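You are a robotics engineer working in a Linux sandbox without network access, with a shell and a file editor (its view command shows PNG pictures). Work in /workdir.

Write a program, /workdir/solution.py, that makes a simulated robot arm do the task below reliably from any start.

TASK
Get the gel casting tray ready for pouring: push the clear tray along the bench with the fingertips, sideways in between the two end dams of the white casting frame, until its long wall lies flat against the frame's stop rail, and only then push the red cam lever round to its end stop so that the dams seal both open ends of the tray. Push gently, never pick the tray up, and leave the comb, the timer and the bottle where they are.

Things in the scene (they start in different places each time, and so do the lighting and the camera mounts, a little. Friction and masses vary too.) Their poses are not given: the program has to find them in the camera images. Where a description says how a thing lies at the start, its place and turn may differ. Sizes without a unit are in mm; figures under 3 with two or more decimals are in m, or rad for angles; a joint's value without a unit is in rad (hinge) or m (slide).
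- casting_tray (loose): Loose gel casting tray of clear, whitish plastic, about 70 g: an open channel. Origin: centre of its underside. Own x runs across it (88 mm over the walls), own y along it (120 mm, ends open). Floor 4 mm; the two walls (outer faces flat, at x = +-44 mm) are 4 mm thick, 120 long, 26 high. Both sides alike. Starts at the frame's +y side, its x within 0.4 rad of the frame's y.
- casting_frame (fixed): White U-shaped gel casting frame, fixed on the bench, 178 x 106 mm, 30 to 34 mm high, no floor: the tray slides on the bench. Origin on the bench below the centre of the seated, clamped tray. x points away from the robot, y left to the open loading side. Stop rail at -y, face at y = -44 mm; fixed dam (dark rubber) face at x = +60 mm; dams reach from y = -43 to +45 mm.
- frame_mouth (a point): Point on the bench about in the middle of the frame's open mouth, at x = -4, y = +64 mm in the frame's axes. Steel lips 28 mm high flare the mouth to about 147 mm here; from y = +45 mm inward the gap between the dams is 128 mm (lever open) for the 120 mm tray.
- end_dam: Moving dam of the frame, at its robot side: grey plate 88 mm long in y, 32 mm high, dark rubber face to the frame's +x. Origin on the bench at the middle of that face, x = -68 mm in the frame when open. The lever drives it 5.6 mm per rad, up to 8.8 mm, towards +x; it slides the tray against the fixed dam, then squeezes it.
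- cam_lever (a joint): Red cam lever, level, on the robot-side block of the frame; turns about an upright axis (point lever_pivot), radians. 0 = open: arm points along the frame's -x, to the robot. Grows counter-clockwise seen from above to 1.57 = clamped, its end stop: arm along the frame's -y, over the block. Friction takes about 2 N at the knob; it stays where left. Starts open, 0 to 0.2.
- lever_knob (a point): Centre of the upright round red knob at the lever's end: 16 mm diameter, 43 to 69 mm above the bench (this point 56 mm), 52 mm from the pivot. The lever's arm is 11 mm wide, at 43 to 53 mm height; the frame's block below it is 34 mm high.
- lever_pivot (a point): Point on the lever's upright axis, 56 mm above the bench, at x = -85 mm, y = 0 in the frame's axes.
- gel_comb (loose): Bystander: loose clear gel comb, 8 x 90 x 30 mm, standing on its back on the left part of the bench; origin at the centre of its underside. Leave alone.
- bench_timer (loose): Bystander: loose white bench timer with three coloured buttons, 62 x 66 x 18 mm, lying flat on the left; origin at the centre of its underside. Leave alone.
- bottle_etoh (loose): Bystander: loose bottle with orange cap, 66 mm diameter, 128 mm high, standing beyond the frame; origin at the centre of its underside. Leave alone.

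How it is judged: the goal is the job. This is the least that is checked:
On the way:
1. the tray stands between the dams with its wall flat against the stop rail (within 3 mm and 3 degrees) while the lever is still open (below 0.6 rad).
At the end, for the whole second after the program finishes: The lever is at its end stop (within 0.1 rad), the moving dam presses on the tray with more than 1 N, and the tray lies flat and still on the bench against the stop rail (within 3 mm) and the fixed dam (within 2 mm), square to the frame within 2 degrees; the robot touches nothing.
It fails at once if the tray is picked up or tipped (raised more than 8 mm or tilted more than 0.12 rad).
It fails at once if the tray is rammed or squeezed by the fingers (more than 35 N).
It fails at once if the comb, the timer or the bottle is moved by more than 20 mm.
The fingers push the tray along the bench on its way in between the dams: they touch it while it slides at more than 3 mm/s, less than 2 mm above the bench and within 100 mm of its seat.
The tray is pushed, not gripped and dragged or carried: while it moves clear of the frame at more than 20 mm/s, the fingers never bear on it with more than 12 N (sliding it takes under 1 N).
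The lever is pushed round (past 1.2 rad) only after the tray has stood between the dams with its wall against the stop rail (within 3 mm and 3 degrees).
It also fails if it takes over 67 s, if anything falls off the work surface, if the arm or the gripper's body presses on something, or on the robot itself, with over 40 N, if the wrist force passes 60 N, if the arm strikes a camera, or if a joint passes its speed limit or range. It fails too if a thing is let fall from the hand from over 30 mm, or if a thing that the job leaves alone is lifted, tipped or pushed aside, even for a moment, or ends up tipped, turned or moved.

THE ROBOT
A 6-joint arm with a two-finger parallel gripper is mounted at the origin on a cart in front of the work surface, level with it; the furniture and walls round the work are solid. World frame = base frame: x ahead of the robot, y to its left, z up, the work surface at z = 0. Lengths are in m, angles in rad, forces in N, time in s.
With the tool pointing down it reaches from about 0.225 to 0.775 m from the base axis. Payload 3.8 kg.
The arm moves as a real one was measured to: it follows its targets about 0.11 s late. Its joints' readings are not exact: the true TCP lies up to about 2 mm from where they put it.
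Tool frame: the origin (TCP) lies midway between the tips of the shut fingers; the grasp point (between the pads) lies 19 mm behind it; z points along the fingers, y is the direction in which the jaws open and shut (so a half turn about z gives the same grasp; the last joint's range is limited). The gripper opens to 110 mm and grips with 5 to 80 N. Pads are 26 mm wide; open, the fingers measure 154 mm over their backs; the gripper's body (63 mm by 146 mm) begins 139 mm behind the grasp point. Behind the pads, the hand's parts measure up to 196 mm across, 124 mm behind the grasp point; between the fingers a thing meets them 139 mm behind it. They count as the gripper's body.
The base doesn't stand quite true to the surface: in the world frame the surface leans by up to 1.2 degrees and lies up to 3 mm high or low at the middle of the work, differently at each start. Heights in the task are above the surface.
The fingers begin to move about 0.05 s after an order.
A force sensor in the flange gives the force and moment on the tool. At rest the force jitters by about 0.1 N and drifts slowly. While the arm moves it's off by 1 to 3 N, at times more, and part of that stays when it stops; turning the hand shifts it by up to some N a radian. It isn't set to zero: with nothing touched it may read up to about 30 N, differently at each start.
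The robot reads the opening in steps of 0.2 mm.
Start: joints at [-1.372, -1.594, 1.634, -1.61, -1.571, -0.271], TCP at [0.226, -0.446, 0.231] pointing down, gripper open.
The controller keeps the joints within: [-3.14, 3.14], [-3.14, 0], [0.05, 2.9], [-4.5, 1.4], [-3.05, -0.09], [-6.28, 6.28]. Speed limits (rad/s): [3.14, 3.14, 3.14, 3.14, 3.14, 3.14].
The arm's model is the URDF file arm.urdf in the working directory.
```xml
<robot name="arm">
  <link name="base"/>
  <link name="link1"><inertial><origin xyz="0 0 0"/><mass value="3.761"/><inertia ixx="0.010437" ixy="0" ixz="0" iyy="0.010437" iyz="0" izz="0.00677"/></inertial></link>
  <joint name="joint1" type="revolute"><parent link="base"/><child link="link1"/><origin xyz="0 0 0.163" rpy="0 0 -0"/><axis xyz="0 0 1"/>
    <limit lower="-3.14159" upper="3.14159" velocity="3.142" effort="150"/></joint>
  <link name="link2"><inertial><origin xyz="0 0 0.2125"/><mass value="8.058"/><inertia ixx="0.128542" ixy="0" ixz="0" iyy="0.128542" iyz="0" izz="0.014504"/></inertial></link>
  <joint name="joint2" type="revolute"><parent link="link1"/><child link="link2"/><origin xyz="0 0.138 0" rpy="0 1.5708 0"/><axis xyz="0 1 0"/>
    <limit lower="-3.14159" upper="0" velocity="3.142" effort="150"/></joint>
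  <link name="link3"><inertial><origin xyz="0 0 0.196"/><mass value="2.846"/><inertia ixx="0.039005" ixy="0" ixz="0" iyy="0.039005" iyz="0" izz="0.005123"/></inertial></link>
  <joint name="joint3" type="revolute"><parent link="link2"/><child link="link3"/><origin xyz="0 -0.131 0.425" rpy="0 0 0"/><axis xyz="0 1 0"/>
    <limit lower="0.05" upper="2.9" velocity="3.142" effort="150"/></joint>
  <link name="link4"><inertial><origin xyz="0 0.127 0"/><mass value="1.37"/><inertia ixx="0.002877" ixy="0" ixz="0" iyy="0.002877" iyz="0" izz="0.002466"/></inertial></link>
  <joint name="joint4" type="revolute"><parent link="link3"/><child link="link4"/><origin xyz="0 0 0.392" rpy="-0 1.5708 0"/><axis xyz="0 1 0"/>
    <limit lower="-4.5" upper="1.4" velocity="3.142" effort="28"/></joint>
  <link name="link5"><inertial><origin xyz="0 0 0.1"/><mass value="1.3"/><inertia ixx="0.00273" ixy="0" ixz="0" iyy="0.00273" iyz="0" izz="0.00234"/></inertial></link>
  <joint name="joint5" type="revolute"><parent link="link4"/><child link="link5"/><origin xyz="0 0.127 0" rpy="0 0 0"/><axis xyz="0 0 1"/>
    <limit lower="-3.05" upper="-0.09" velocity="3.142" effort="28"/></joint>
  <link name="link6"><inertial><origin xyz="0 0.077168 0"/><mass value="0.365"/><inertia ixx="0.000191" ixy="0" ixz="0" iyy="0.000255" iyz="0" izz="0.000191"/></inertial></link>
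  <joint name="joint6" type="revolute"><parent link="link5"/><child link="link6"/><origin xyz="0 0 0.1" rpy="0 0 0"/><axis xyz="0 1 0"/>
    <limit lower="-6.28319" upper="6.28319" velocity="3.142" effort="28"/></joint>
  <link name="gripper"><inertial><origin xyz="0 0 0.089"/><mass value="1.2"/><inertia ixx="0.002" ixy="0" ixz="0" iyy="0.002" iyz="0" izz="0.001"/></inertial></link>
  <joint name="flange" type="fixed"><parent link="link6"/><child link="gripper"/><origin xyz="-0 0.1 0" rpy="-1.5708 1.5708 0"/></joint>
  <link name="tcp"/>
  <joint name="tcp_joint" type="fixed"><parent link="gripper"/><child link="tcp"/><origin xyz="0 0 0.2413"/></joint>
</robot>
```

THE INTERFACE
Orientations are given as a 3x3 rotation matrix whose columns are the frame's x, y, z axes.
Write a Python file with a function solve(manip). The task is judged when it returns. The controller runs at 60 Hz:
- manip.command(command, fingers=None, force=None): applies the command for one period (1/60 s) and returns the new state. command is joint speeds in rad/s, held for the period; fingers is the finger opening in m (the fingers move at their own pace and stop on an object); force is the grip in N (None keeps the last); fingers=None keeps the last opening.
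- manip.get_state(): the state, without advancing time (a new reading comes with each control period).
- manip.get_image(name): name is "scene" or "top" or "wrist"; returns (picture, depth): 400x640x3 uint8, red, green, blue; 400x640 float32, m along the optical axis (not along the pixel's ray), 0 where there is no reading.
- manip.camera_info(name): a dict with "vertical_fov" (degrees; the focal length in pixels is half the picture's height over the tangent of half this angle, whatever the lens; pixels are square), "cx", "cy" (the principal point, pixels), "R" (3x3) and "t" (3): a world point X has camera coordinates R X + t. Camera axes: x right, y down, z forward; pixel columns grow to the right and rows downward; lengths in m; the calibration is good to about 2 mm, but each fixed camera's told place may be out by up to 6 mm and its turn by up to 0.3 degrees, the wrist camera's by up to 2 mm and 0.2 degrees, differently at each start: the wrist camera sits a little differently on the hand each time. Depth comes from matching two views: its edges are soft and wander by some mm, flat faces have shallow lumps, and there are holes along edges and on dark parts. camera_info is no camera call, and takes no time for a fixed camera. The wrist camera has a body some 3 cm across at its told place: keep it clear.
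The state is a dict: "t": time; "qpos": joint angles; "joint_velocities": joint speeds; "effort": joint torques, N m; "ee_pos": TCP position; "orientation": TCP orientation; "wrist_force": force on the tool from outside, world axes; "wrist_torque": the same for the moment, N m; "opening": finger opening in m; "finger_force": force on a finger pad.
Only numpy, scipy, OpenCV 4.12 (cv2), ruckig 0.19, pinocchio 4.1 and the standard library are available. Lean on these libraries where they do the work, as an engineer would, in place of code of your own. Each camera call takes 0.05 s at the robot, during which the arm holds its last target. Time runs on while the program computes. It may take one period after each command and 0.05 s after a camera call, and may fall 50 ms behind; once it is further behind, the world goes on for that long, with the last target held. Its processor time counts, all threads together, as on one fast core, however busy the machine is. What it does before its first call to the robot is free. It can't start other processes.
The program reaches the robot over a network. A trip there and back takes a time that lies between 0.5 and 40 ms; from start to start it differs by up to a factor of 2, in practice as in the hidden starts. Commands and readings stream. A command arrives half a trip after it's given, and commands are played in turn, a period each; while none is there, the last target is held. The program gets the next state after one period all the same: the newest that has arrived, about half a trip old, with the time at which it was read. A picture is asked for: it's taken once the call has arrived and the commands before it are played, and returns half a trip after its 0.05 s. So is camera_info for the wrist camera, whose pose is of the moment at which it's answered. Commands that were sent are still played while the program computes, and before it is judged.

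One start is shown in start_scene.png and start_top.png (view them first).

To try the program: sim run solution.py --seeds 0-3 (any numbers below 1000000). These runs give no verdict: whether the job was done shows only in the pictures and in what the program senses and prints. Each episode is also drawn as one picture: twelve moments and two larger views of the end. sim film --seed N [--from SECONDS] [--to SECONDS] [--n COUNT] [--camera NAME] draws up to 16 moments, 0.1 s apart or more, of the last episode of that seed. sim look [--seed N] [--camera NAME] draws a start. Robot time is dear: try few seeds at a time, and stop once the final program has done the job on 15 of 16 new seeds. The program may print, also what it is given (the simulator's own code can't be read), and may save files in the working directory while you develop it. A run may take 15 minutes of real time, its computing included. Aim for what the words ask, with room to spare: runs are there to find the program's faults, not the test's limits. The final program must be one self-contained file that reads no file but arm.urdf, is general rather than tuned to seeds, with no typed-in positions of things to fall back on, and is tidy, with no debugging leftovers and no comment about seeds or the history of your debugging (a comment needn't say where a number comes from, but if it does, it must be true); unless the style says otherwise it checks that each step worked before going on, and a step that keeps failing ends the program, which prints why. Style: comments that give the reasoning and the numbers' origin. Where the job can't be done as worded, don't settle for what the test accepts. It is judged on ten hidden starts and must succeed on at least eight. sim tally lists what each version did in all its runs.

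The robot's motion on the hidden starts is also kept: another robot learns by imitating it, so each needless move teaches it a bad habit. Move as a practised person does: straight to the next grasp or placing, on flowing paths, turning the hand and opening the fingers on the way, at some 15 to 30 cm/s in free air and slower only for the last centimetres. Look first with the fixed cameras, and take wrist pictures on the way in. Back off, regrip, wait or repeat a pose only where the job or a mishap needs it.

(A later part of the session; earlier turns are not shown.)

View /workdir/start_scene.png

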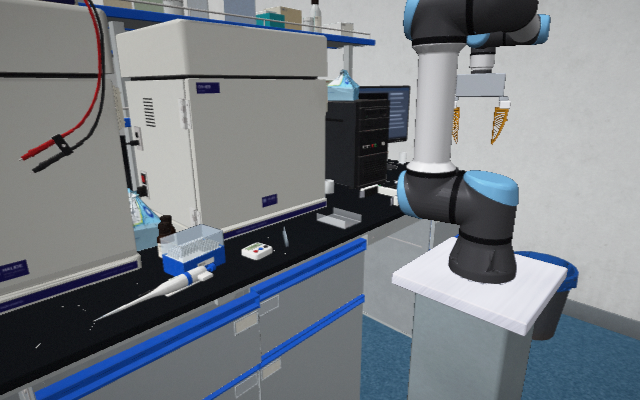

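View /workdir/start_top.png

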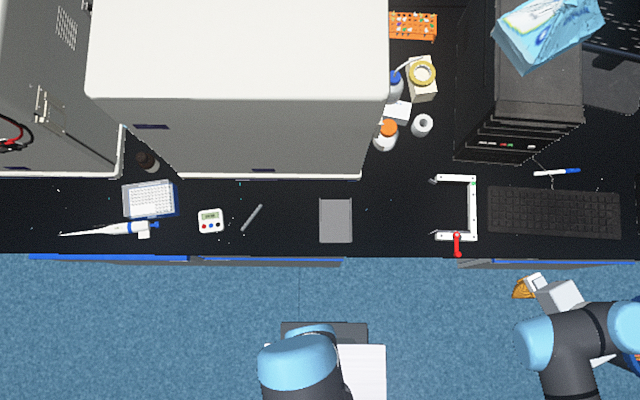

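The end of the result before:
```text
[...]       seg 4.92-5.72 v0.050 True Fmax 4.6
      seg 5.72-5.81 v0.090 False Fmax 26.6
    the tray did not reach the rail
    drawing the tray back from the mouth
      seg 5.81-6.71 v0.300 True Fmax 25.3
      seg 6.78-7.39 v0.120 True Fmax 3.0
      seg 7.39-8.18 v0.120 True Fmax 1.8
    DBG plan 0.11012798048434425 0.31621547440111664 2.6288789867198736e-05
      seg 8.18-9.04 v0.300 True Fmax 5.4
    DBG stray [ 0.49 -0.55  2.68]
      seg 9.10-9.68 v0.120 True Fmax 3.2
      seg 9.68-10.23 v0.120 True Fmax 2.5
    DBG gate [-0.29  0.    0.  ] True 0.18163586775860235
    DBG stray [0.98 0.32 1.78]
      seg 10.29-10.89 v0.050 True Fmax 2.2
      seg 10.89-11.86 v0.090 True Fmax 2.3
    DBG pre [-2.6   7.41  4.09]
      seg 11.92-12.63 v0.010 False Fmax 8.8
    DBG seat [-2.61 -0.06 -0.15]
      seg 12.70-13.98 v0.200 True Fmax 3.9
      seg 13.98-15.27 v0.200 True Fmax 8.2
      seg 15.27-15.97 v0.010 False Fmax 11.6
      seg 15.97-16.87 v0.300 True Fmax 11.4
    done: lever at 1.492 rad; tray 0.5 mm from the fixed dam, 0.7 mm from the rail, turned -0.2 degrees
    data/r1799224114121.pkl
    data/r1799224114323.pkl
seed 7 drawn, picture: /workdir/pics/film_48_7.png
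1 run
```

```bash
cd /workdir; sed -i '/DBG/d' solution.py; cat solution.py; awk 'length>118' solution.py; python - <<'E'
import pickle,numpy as np,cv2
im=np.full((600,1400,3),255,np.uint8)
for k,fn in enumerate(('data/r1799224030452.pkl','data/r1799223991620.pkl')):
    L=np.array(pickle.load(open(fn,'rb'))[0]);v=np.linalg.norm(np.diff(L[:,7:10],axis=0),axis=1)/np.maximum(np.diff(L[:,0]),1e-3)
    cv2.polylines(im,[np.int32(np.c_[L[1:,0]*100,290+300*k-v*850])],False,(200,0,0),2)
    cv2.polylines(im,[np.int32(np.c_[L[:,0]*100,290+300*k-L[:,9]*1000])],False,(0,150,0),1);cv2.line(im,(0,290+300*k),(1400,290+300*k),(0,0,0))
cv2.imwrite('a.png',im)
E
```

View /workdir/a.png

```text
"""Push the gel tray into its casting frame, then push the cam lever shut.

The top camera finds tray and frame. Two spread fingertips then bear on the
tray's wall. Two contacts fix its heading, so it can be steered along a planned
curve without a grip. Wrist pictures on the way take out the top camera's error
and check each step; the rail and the lever's end stop are found by force.

Planar poses are (x, y, turn). The tray's pose is taken with x ALONG the channel,
so that a seated tray has the frame's own pose. Hand poses are
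(x, y, z, yaw, lean, opening). Units are m, rad, s and N unless marked mm.
"""
from collections import deque, namedtuple

import cv2
import numpy as np
import pinocchio as pin
from ruckig import InputParameter, Ruckig, Trajectory
from scipy.interpolate import BPoly, BSpline, interp1d
from scipy.ndimage import map_coordinates
from scipy.optimize import least_squares

# ---- The things (from the task's description unless marked as measured) ----
TRAY_CORNERS = np.array([(0.06, 0.044), (0.06, -0.044), (-0.06, -0.044), (-0.06, 0.044)])
GAP_MIDDLE = -0.0035    # dams at x = +60 and -68 mm, or -67 with the lever at 0.2 rad
PIVOT = np.array([-0.085, 0.0])
LEVER_LENGTH, LEVER_SHUT = 0.052, 1.57
KNOB_RADIUS = 0.008
BLOCK_TOP = 0.034
# Plan views as boxes (x0, x1, y0, y1) in mm. The frame's two blocks and rail, and
# the screws at the blocks' mouth ends, were measured in rectified wrist pictures.
TRAY_BOXES = [(-60, 60, -44, 44)]
FRAME_BOXES = [(64, 82, -60, 45), (-96, -78, -60, 45), (-78, 64, -59, -44)]
MOUTH_SCREWS, SCREW_TOP = np.array([(0.0737, 0.036), (-0.0865, 0.036)]), 0.036

# ---- The hand ----
FINGER_HALF = 0.013     # half the pad's width: a finger pushes with its flat side
# The body is 63 x 146 mm; at 60 mm opening the finger holders are just as wide.
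HAND_CORNERS = np.array([(0.032, 0.073), (0.032, -0.073), (-0.032, -0.073), (-0.032, 0.073)])
HAND_HEIGHT = 0.143     # fingertip to those holders
STAND_OFF = 0.010       # the fingers come down this far behind the face they are to push
MAX_LEAN = 0.22         # raises one tip 13 mm over the other; both still meet the 26 mm wall

# Where the hand pushes: its planar pose on the tray, the direction of the push,
# the opening, and the lower tip's height (the bench is known to about 2 mm).
Face = namedtuple("Face", "pose direction opening height")
WALL = Face(np.array([0, 0.044 + FINGER_HALF, np.pi / 2]), np.array([0, -1]), 0.060, 0.006)
# The tapered tips thicken outwards from +-37 mm, so they cover the wall ends at 40..44 mm.
END = Face(np.array([-0.060 - FINGER_HALF, 0, np.pi]), np.array([1, 0]), 0.074, 0.006)
# The same wall from within, the tips above the 4 mm floor.
INSIDE = Face(np.array([0, 0.040 - FINGER_HALF, np.pi / 2]), np.array([0, 1]), 0.060, 0.009)

# ---- Steering a pushed tray ----
MAX_DRIFT = 0.33        # sideways per forward travel; in trials the tips slipped from about 0.47
MAX_OFFCENTRE = 0.034   # the push must act within the tips, which bear from 30 mm outwards
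FRICTION_RADIUS = 0.055  # friction torque per force; trial turns bound it below 58 mm
LIPS_Y = 0.064          # where the mouth begins

# ---- Speeds and forces ----
FREE_SPEED, NEAR_SPEED, PUSH_SPEED = 0.30, 0.20, 0.12
LOOK_SPEED = 0.05       # a picture holds the target briefly; at this speed that is no jolt
ENTRY_SPEED = 0.09
CREEP_SPEED = 0.010     # the arm lags 0.11 s, so this overruns a hard stop by about 1 mm
TOUCH_FORCE = 4.0       # above the sensor's 1 to 3 N of error in motion
BUMP_FORCE = 10.0       # far more than the 1 N that sliding the tray takes
STOP_FORCE = 8.0        # squeezing the dams adds up to 5 N at the knob (measured); the stop is stiffer
TURNING_FORCE = 22.0    # turning the hand shifts the sensor by up to 4 N a radian (measured)
PERIOD = 1 / 60


class Failure(Exception):
    """A step did not work, and trying again is of no use."""


# ================================ Geometry ================================

def rot2(angle):
    c, s = np.cos(angle), np.sin(angle)
    return np.array([[c, -s], [s, c]])


def place(pose, points):
    """Points given in a pose's own axes, in the outer axes. Broadcasts over both."""
    c, s = np.cos(pose[..., 2]), np.sin(pose[..., 2])
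    x, y = np.moveaxis(np.asarray(points), -1, 0)
    return np.stack([pose[..., 0] + c * x - s * y, pose[..., 1] + s * x + c * y], axis=-1)


def local(pose, points):
    return (points - pose[:2]) @ rot2(pose[2])


def compose(base, pose):
    turn = base[..., 2:] + pose[..., 2:]
    return np.concatenate([place(base, pose[..., :2]), turn], axis=-1)


def relative(base, pose):
    return np.r_[local(base, pose[:2]), pose[2] - base[2]]


def lift(bench, xy, height):
    """World points at a height above the bench plane z = a x + b y + c."""
    z = xy @ bench[:2] + bench[2] + height
    return np.concatenate([xy, z[..., None]], axis=-1)


def bezier(*controls):
    return BPoly(np.array(controls)[:, None], [0, 1])(np.linspace(0, 1, 120))


def blend(path, start, length):
    """The path shifted to begin at start, the shift dying away over a length of travel."""
    travel = np.r_[0, np.cumsum(np.linalg.norm(np.diff(path[:, :2], axis=0), axis=1))]
    u = np.clip(travel / min(length, travel[-1]), 0, 1)
    return path + np.outer(1 - u * u * (3 - 2 * u), start - path[0])


def moved(hand, xy=(0, 0), up=0.0):
    return hand + np.r_[xy, up, 0, 0, 0]


# ================================= Seeing =================================

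class View:
    """One picture and its camera; a world point X has camera coordinates R X + t."""

    def __init__(self, picture, depth, info, R, t):
        self.picture, self.depth, self.R, self.t = picture, depth, R, t
        self.focal = picture.shape[0] / 2 / np.tan(np.radians(info["vertical_fov"]) / 2)
        self.centre = np.array([info["cx"], info["cy"]])
        self.eye = -R.T @ t
        # The weakest colour is high on tray and frame, low on bench, lever and fingers.
        red, green, blue = cv2.split(picture)
        self.white = cv2.min(cv2.min(red, green), blue).astype(np.float32)
        self.red = cv2.subtract(red, cv2.max(green, blue)).astype(np.float32)

    def project(self, points):
        cam = points @ self.R.T + self.t
        return cam[..., :2] / cam[..., 2:] * self.focal + self.centre

    def sample(self, shade, points):
        """A shade (white or red) where world points appear; nan outside the picture."""
        px = self.project(points)
        return map_coordinates(shade, [px[..., 1], px[..., 0]], order=1, cval=np.nan)

    def cloud(self, stride=1, mask=True):
        v, u = np.nonzero(((self.depth > 0) & mask)[::stride, ::stride])
        v, u = v * stride, u * stride
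        rays = np.c_[(np.c_[u, v] - self.centre) / self.focal, np.ones(len(u))]
        return self.eye + rays * self.depth[v, u, None] @ self.R


def fit_bench(view):
    """The bench plane, from depth. A 1.2 degree lean keeps it within 20 mm of z = 0."""
    points = view.cloud(stride=5)
    radius = np.hypot(points[:, 0], points[:, 1])
    points = points[(abs(points[:, 2]) < 0.02) & (radius > 0.3) & (radius < 0.775)]  # not the cart
    if len(points) < 200:
        raise Failure("the bench is not in view")
    design = np.c_[points[:, :2], np.ones(len(points))]
    keep = np.ones(len(points), bool)
    for band in (0.008, 0.005, 0.003, 0.002, 0.002, 0.002):  # ends below the tray's 4 mm floor
        plane = np.linalg.lstsq(design[keep], points[keep, 2], rcond=None)[0]
        keep = abs(design @ plane - points[:, 2]) < band
    return plane


def search(view, bench, boxes, height, turns, name):
    """Rough pose of a bright shape anywhere in reach, by matching its plan view."""
    cell, half = 0.003, 36  # a cell is about one top-camera pixel
    xs, ys = np.arange(0.225, 0.775, cell), np.arange(-0.6, 0.6, cell)
    grid = np.stack(np.meshgrid(xs, ys, indexing="ij"), axis=-1)
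    px = view.project(lift(bench, grid, height)).astype(np.float32)
    plan = cv2.remap(view.white, px, None, cv2.INTER_LINEAR)
    ticks = np.arange(-half, half + 1) * cell * 1000
    patch = np.stack(np.meshgrid(ticks, ticks, indexing="ij"), axis=-1)
    matches = []
    for turn in turns:
        x, y = np.moveaxis(patch @ rot2(turn), -1, 0)
        shape = np.any([(x0 < x) & (x < x1) & (y0 < y) & (y < y1) for x0, x1, y0, y1 in boxes], axis=0)
        left, top, w, h = cv2.boundingRect(cv2.dilate(np.uint8(shape), np.ones((9, 9))))  # dark rim
        scores = cv2.matchTemplate(plan, np.float32(shape[top:top + h, left:left + w]), cv2.TM_CCOEFF_NORMED)
        _, score, _, (col, row) = cv2.minMaxLoc(scores)
        matches.append((score, xs[0] + (row + half - top) * cell, ys[0] + (col + half - left) * cell, turn))
    score, *pose = max(matches)
    if score < 0.6:  # true matches scored 0.79 to 0.97
        raise Failure(f"the {name} is not to be seen")
    return np.array(pose)


def outline(*sides):
    """Samples (x, y, outward normal, foot, top) every 3 mm along upright faces.

    A side is (start, end, foot height, top height) in mm, with the body on its left.
    """
    rows = []
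    for start, end, foot, top in sides:
        along = np.subtract(end, start)
        length = np.linalg.norm(along)
        for point in np.linspace(start, end, int(length / 3) + 1):
            rows.append([*point / 1000, along[1] / length, -along[0] / length, foot / 1000, top / 1000])
    return np.array(rows)


TRAY_OUTLINE = outline(((60, -30), (60, 30), 0, 4), ((-60, 30), (-60, -30), 0, 4),
                       ((55, 44), (-55, 44), 0, 26), ((-55, -44), (55, -44), 0, 26))
# The frame's flanks are half shaded, which makes two rival edges, so a flank that faces
# the camera is left out (foot = nan). So is the stretch under the lever.
# Its rounded edges show about 0.5 mm inside the nominal 178 mm.
FRAME_OUTLINE = outline(((81.6, -55), (81.6, 42), np.nan, 34), ((-70, -59.3), (60, -59.3), np.nan, 30),
                        ((-95.5, 42), (-95.5, 12), np.nan, 34), ((-95.5, -22), (-95.5, -55), np.nan, 34))


def rim(centre, radius, degrees, foot, top):
    """Outline samples round an upright cylinder on the x axis, in mm."""
    normal = np.c_[np.cos(np.radians(degrees)), np.sin(np.radians(degrees))]
    return np.c_[((centre, 0) + radius * normal) / 1000, normal, np.tile([foot, top], (len(normal), 1)) / 1000]


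# The knob and the hub (8.5 mm in radius, measured), without the sides where the arm joins them.
LEVER_OUTLINE = np.r_[rim(-52, 8, np.arange(60, 301, 8), 43, 69), rim(0, 8.5, np.arange(-120, 121, 8), 43, 56)]


def find_edges(view, shade, bench, model, pose, reach):
    """For each outline sample, the steepest fall in shade along its normal."""
    xy, normal = place(pose, model[:, :2]), model[:, 2:4] @ rot2(pose[2]).T
    # A face turned to the camera is outlined by its foot, any other by its top.
    facing = np.sum((view.eye[:2] - xy) * normal, axis=1) > 0
    height = np.where(facing, model[:, 4], model[:, 5])
    step = view.eye[2] / view.focal / 2  # half a pixel
    count = int(reach / step) + 4
    offsets = np.arange(-count, count + 1) * step
    lines = xy[:, None] + offsets[:, None] * normal[:, None]
    profile = view.sample(shade, lift(bench, lines, height[:, None]))
    fall = np.nan_to_num(profile[:, :-2] - profile[:, 2:])
    window = np.argmax(fall[:, 3:-3], axis=1)[:, None] + np.arange(7)
    weight = np.take_along_axis(fall, window, axis=1).clip(1e-6)
    shift = np.average(offsets[window + 1], weights=weight, axis=1)
    seen = (weight.sum(axis=1) > 60) & np.isfinite(profile).all(axis=1)  # a step of 30 grey levels
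    return model[seen], (xy + shift[:, None] * normal)[seen]


def fit_outline(view, bench, model, guess, reaches=(0.016, 0.004), red=False):
    """The pose that lays an outline on the picture's edges, or None if it does not fit.

    Colour edges are used because depth edges wander. The first reach covers the top
    camera's error (6 mm, and 0.3 degrees at 1.4 m).
    """
    pose = guess
    for reach in reaches:
        samples, edges = find_edges(view, view.red if red else view.white, bench, model, pose, reach)
        if len(samples) < 20:
            return None
        fit = least_squares(lambda p: np.sum((local(p, edges) - samples[:, :2]) * samples[:, 2:4], axis=1),
                            pose, loss="soft_l1", f_scale=0.0005, x_scale=[1, 1, 10], xtol=1e-4)
        pose = fit.x
    support = np.abs(samples[abs(fit.fun) < 0.0015, 2:4]).sum(axis=0)
    return pose if support.min() >= 8 else None  # edges both ways, or the pose could slide


def fit_mouth(view, bench, frame):
    """The frame's pose from the two screws by its mouth, all that shows ahead of a pushed tray."""
    ticks = np.arange(-32, 33) * 0.0004
    patch = np.stack(np.meshgrid(ticks, ticks, indexing="ij"), axis=-1)
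    # The top picture gives the frame better across the mouth than along it.
    window = (abs(patch) < [0.005, 0.008]).all(axis=-1)
    errors = []
    for screw in MOUTH_SCREWS:
        white = np.nan_to_num(view.sample(view.white, lift(bench, place(frame, screw + patch), SCREW_TOP)))
        # The black-hat filter answers to the small dark socket but not to the block's edges.
        dot = cv2.morphologyEx(white, cv2.MORPH_BLACKHAT, cv2.getStructuringElement(cv2.MORPH_ELLIPSE, (13, 13)))
        dot = cv2.GaussianBlur(dot, (0, 0), 2) * window
        if dot.max() > 25:
            errors.append(patch[np.unravel_index(np.argmax(dot), dot.shape)])
    if not errors or np.ptp(errors, axis=0).max() > 0.003:
        return None
    return np.r_[place(frame, np.mean(errors, axis=0)), frame[2]]


def lever_angle(view, bench, frame):
    """The lever's angle: roughly by the bearing of its red arm, then from hub and knob."""
    angles = np.arange(-0.2, 1.8, 0.02)
    arms = -np.stack([np.cos(angles), np.sin(angles)], axis=-1)[:, None] * np.linspace(0.015, 0.04, 12)[:, None]
    redness = np.nan_to_num(view.sample(view.red, lift(bench, place(frame, PIVOT + arms), 0.05))).mean(axis=1)
    rough = angles[redness >= 0.6 * redness.max()].mean()
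    lever = fit_outline(view, bench, LEVER_OUTLINE, compose(frame, np.r_[PIVOT, rough]), (0.006, 0.003, 0.002), red=True)
    if lever is None:
        raise Failure("the lever is not to be seen")
    return lever[2] - frame[2]


class Scene:
    """What is known of the bench, the frame, the tray and the furniture behind them."""

    def __init__(self, view):
        self.bench = fit_bench(view)
        rough = search(view, self.bench, FRAME_BOXES, 0.032, np.arange(-0.4, 0.41, 0.08), "frame")
        self.frame = fit_outline(view, self.bench, FRAME_OUTLINE, rough, (0.012, 0.004))
        if self.frame is None:
            raise Failure("the frame's outline does not fit the top picture")
        self.tray = self.search_tray(view)
        self.anchored = False  # whether the top camera's error has been taken out

        # For each y, the nearest x of anything tall beyond the tray. The fifth nearest
        # point of each 20 mm strip is taken, to pass over stray depth readings.
< truncated lines 306-431 >
...elf.target)
        self.tcp_in_camera = pin.SE3(self.lens["R"], self.lens["t"]) * hand
        yaw = np.arctan2(hand.rotation[1, 0], hand.rotation[0, 0])
        self.pose = np.r_[hand.translation, yaw, 0, self.state["opening"]]
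        self.speed = 0.0
        self.away = np.zeros(2)  # the way off whatever the fingers last pushed
        self.poses = deque([self.pose] * 10, maxlen=10)
        self.forces = deque([self.state["wrist_force"]] * 12, maxlen=12)

    def forward(self, q):
        pin.framesForwardKinematics(self.model, self.data, q)
        return self.data.oMf[self.tcp].copy()

    def step(self, pose):
        """Command one period. Steps are small, so two Newton steps solve the joints."""
        turn = pin.rpy.rotate("y", -pose[4]) @ pin.rpy.rpyToMatrix(np.pi, 0, pose[3])
        goal, q = pin.SE3(turn, pose[:3].copy()), self.target
        for _ in range(2):
            error = pin.log(self.forward(q).actInv(goal)).vector
            q = q + np.linalg.solve(pin.computeFrameJacobian(self.model, self.data, q, self.tcp), error)
        self.state = self.manip.command((q - self.target) / PERIOD, fingers=pose[5], force=5)
        self.target, self.pose = q, pose
        self.poses.append(pose)
        self.forces.append(self.state["wrist_force"])

    def follow(self, path, speed, end_speed, limit=BUMP_FORCE, head_on=False, grace=0.0):
        """Run along a path from the present speed. False if a force stopped it.

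        The sensor has no zero, so the force counts from its value just before the
        path. Head on, only the force against the fingers' front (the tool's -x side) counts.
        No force counts during the first `grace` seconds.
        """
        # A radian of turn counts as 0.14 m, which keeps the joints under 80 % of their limit.
        steps = np.linalg.norm(np.diff(path[:, :5], axis=0) * [1, 1, 1, 0.14, 0.14], axis=1)
        travel = np.r_[0, np.cumsum(steps + 1e-9)]
        pose_at = interp1d(travel, path, axis=0)
        request, timing = InputParameter(1), Trajectory(1)
        request.current_position, request.current_velocity = [0], [self.speed]
        request.target_position, request.target_velocity = [travel[-1]], [end_speed]
        # Far below the bench's friction, so the tray never coasts off the fingers.
        request.max_velocity, request.max_acceleration, request.max_jerk = [speed], [0.8], [8.0]
        Ruckig(1).calculate(request, timing)

        zero = np.mean(self.forces, axis=0)
        for t in np.linspace(0, timing.duration, max(round(timing.duration / PERIOD), 1) + 1)[1:]:
            self.step(pose_at(np.clip(timing.at_time(t)[0][0], 0, travel[-1])))
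            force = (self.forces[-1] + self.forces[-2]) / 2 - zero
            load = force @ self.state["orientation"][:, 0] if head_on else np.linalg.norm(force)
            if load > limit and t > grace:
                # The target leads the arm by its lag; take that lead back at once.
                for pose in list(self.poses)[-4::-3]:
                    self.step(pose)
                self.speed = 0.0
                self.forces.extend([zero] * self.forces.maxlen)  # the contact is no part of the zero
                return False
        self.speed = end_speed
        return True

    def travel(self, path, speed, end_speed):
        """Follow a path that should be free. It may begin at a contact, whose force takes 0.3 s to go."""
        if not self.follow(path, speed, end_speed, TURNING_FORCE, grace=0.3):
            raise Failure("the hand met something on a path that should be free")

    def nearest(self, path):
        """The index of the point of a path at which the hand is."""
        return np.argmin(np.linalg.norm(path[:, :2] - self.pose[:2], axis=1))

    def leave(self):
        """The first control points of a path that backs off a contact before it rises."""
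        back = moved(self.pose, 0.015 * self.away)
        return self.pose, back, moved(back, up=max(0.09 - back[2], 0))

    def look(self):
        """A wrist view, taken on the move, and the hand's planar pose at that moment."""
        before = self.state
        picture, depth = self.manip.get_image("wrist")
        after = self.state = self.manip.get_state()
        # The picture is taken at the start of the camera's 0.05 s.
        share = np.clip(1 - 0.05 / max(after["t"] - before["t"], 0.05), 0, 1)
        hand = self.forward(before["qpos"] + share * (after["qpos"] - before["qpos"]))
        camera = self.tcp_in_camera * hand.inverse()
        yaw = np.arctan2(hand.rotation[1, 0], hand.rotation[0, 0])
        return View(picture, depth, self.lens, camera.rotation, camera.translation), np.r_[hand.translation[:2], yaw]


# ================================= The job =================================

def hand_on(scene, face, trays, lean):
    return scene.hand(compose(trays, face.pose), face.height, lean, face.opening)


def look_at_tray(arm, scene, face, lean):
    """Fly to above a face of the tray and, on the way down, measure bench and tray."""
    behind = moved(hand_on(scene, face, scene.tray, lean), -STAND_OFF * rot2(scene.tray[2]) @ face.direction)
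    hover = moved(behind, up=0.05)  # the tips clear the 26 mm walls whatever the top camera's error
    arm.travel(bezier(*arm.leave(), moved(hover, up=0.07), hover), FREE_SPEED, LOOK_SPEED)
    view, _ = arm.look()
    scene.bench = fit_bench(view)
    scene.see_tray(view)


def meet_tray(arm, scene, face, lean):
    """Come down behind a face of the tray and curve forward into it, without stopping."""
    arm.away = -rot2(scene.tray[2]) @ face.direction
    touch = hand_on(scene, face, scene.tray, lean)
    behind = moved(touch, STAND_OFF * arm.away)
    arm.travel(bezier(arm.pose, moved(arm.pose, up=-0.012), moved(behind, up=0.035), behind, behind, touch),
               PUSH_SPEED, 0.04)


def shove(arm, scene, face, change):
    """A short push that changes the tray's pose, given in the frame's axes, by a set amount."""
    def trays():
        start = relative(scene.frame, scene.tray)
        return compose(scene.frame, np.linspace(start, start + change, 60))

    lean = lean_for(scene, face, trays())
    look_at_tray(arm, scene, face, lean)
    meet_tray(arm, scene, face, lean)
    course = trays()
    path = hand_on(scene, face, course, lean)
    arm.follow(path, PUSH_SPEED, 0)  # the look before the next push shows how far the tray got
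    scene.tray = course[arm.nearest(path)]


def make_room(arm, scene):
    """Move a tray that is too near the mouth to be steered into it from where it lies."""
    x, y, turn = relative(scene.frame, scene.tray)
    # Stop 10 mm short of the centre line, which the push itself makes up,
    # and keep the far corners 20 mm off the furniture.
    slide = min(GAP_MIDDLE - 0.010 - x, scene.room(place(scene.tray, TRAY_CORNERS)).min() - 0.020)
    # The front finger must pass the lip's tip at y = 64 mm.
    if slide > 0.010 and place(np.array([x, y, turn]), TRAY_CORNERS[2])[1] > 0.080:
        print("pushing the tray's end to bring it in line with the mouth")
        straighten = np.clip(-turn, -5 * slide, 5 * slide)  # no tighter than a 0.2 m radius
        shove(arm, scene, END, np.array([slide, slide * (turn + straighten / 2) / 2, straighten]))
    else:
        draw_back(arm, scene)


def draw_back(arm, scene):
    """Push the tray's wall from within, out of the mouth, to gain a run-up."""
    print("drawing the tray back from the mouth")
    _, y, turn = relative(scene.frame, scene.tray)
    distance = max(0.150 - y, 0.050)
    drift = 0 if y < LIPS_Y + 0.044 else -np.tan(turn) / 2
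    shove(arm, scene, INSIDE, np.array([drift * distance, distance, -np.clip(turn, -0.2, 0.2)]))


def push_home(arm, scene, route):
    """Push the tray along the route to the rail. Returns the view of it seated, or None."""
    def push(stretch, speed, end_speed, settle=0.025, **guard):
        """One stretch of the route; a correction is worked in over the length `settle`."""
        path = hand_on(scene, face, compose(scene.frame, stretch), lean)
        free = arm.follow(blend(path, arm.pose, settle), speed, end_speed, **guard)
        scene.tray = compose(scene.frame, stretch[arm.nearest(path)])
        arm.away = -rot2(scene.tray[2]) @ face.direction
        return free

    def strayed(poses, distance, turn):
        """Whether the tray is off even the nearest of these poses."""
        errors = relative(scene.frame, scene.tray) - poses
        error = errors[np.argmin(np.hypot(errors[:, 0], errors[:, 1]))]
        return np.hypot(*error[:2]) > distance or abs(error[2]) > turn

    face, lean = WALL, lean_for(scene, WALL, compose(scene.frame, route))
    look_at_tray(arm, scene, face, lean)
    if strayed(route[:1], 0.004, 0.03):  # an earlier push left it elsewhere than planned
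        route, steerable = plan_route(scene)
        if not steerable:
            return None
        lean = lean_for(scene, face, compose(scene.frame, route))
    lips = np.argmax(place(route[:, None], TRAY_CORNERS)[..., 1].min(axis=1) < LIPS_Y)
    if lips < 2:
        return None
    meet_tray(arm, scene, face, lean)
    if not push(route[:lips + 1], PUSH_SPEED, LOOK_SPEED):
        return None

    # At the lips, measure where the mouth is and where the tray really sits on the fingers.
    view, hand = arm.look()
    scene.see_tray(view)
    face = WALL._replace(pose=np.r_[local(scene.tray, hand[:2]), WALL.pose[2]])
    frame = fit_mouth(view, scene.bench, scene.frame)
    # Without the screws, the rail's distance is known only from the top picture.
    gap = 0.008 if frame is None else 0.004
    if frame is not None:
        scene.frame = frame
    if strayed(route, 0.008, 0.08):  # more than there is room to steer out
        return None
    # Only a corner passing a dam's end can jam, so the speed stays low until both are in.
    inside, near = np.argmax(route[:, 1] < 0.080), np.argmax(route[:, 1] < gap)
    if not (push(route[lips:inside + 1], LOOK_SPEED, LOOK_SPEED)
            and push(route[inside:near], ENTRY_SPEED, CREEP_SPEED)):
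        return None

    # Friction would hold the tray on the rail at any small skew it arrives with, and
    # clamping would then walk it off the rail. So square it up over the last millimetres.
    view, hand = arm.look()
    seat = scene.see_seat(view)
    if seat is None:
        return None
    face = WALL._replace(pose=relative(scene.tray, hand))
    x, y, _ = seat
    y -= np.linalg.norm(arm.pose[:2] - hand[:2])  # the target is this far ahead of the picture
    push(np.linspace([x, y, 0], [x, min(y, 0) - 0.004, 0], 60), CREEP_SPEED, 0, 0.002,
         limit=TOUCH_FORCE, head_on=True)

    view, _ = arm.look()
    seat = scene.see_seat(view)
    # Half of what the job allows (3 mm, 3 degrees).
    return view if seat is not None and abs(seat[1]) < 0.0015 and abs(seat[2]) < 0.026 else None


def seat_tray(arm, scene):
    """Get the tray against the rail; returns the wrist view that shows it there."""
    pushes = 0
    for _ in range(6):
        route, steerable = plan_route(scene)
        if not steerable:
            make_room(arm, scene)
            continue
        view = push_home(arm, scene, route)
        if view is not None:
            return view
        pushes += 1
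        if pushes == 3:
            break
        print("the tray did not reach the rail")
        arm.speed = 0.0  # the next path sets off the other way
        draw_back(arm, scene)
    raise Failure("the tray could not be brought to the rail, so the lever is left open")


def push_lever(arm, scene, angle):
    """Sweep the knob round with the flat side of the shut fingers, then lift off.

    Returns whether the end stop was felt.
    """
    def behind_knob(angles):
        # The hand turns with the lever, so it always pushes squarely on the knob.
        lever = np.c_[np.tile(PIVOT, (len(angles), 1)), angles]
        planar = compose(lever, np.array([-LEVER_LENGTH, KNOB_RADIUS + FINGER_HALF, np.pi / 2]))
        # The tips pass 9 mm over the block, which puts the whole knob against the fingers.
        return scene.hand(compose(scene.frame, planar), BLOCK_TOP + 0.009, 0, 0.001)

    def ahead():
        return -np.array([np.cos(arm.pose[3]), np.sin(arm.pose[3])])

    # The sweep ends 0.06 rad (3 mm) early, for the error in the stop's place; the rest is crept.
    sweep = behind_knob(np.linspace(min(angle, LEVER_SHUT - 0.2), LEVER_SHUT - 0.06, 120))
    rear = np.array([np.cos(sweep[0, 3]), np.sin(sweep[0, 3])])
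    arm.travel(bezier(*arm.leave(), moved(sweep[0], 0.05 * rear, 0.02), moved(sweep[0], 0.04 * rear), sweep[0]),
               NEAR_SPEED, 0.05)
    # Most of this speed is the hand's turning: the knob moves at about 70 mm/s.
    felt = (arm.follow(sweep, NEAR_SPEED, CREEP_SPEED, TURNING_FORCE)
            and not arm.follow(bezier(arm.pose, moved(arm.pose, 0.014 * ahead())),
                               CREEP_SPEED, 0, STOP_FORCE, head_on=True))
    # Lift off to where the wrist camera has the whole frame in view.
    arm.away = -ahead()
    start, back, _ = arm.leave()
    above = moved(start, rot2(scene.frame[2]) @ [0.02, 0.05], 0.10)
    arm.travel(bezier(start, back, moved(back, up=0.05), above), FREE_SPEED, 0)
    return felt


def clamp_tray(arm, scene, view):
    """Shut the lever and check, from above, that it stayed shut and the tray seated."""
    angle = lever_angle(view, scene.bench, scene.frame)
    for _ in range(3):
        felt = push_lever(arm, scene, angle)
        view, _ = arm.look()
        scene.tray = scene.frame.copy()
        seat = scene.see_seat(view)
        angle = lever_angle(view, scene.bench, scene.frame)
        # Let go, the squeezed rubber turns the lever back by 0.08 rad (measured), until
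        # its friction holds. So the stop must be felt; the picture shows that it stayed.
        if felt and angle > LEVER_SHUT - 0.1:
            break
        print(f"the lever is at {angle:.2f} rad; end stop felt: {felt}")
    else:
        raise Failure("the lever does not go to its end stop")
    if seat is None:
        raise Failure("the lever is shut, but the tray could not be measured in the frame")
    report = (f"lever at {angle:.3f} rad; tray {-seat[0] * 1000:.1f} mm from the fixed dam, "
              f"{seat[1] * 1000:.1f} mm from the rail, turned {np.degrees(seat[2]):.1f} degrees")
    if np.any(abs(seat) > [0.002, 0.003, np.radians(2)]):
        raise Failure("the tray is not seated: " + report)
    print("done:", report)


def solve(manip):
    arm = Arm(manip)
    try:
        info = manip.camera_info("top")
        scene = Scene(View(*manip.get_image("top"), info, info["R"], info["t"]))
        clamp_tray(arm, scene, seat_tray(arm, scene))
    except Failure as reason:
        print("stopped:", reason)
    lever = fit_outline(view, bench, LEVER_OUTLINE, compose(frame, np.r_[PIVOT, rough]), (0.006, 0.003, 0.002), red=True)
```

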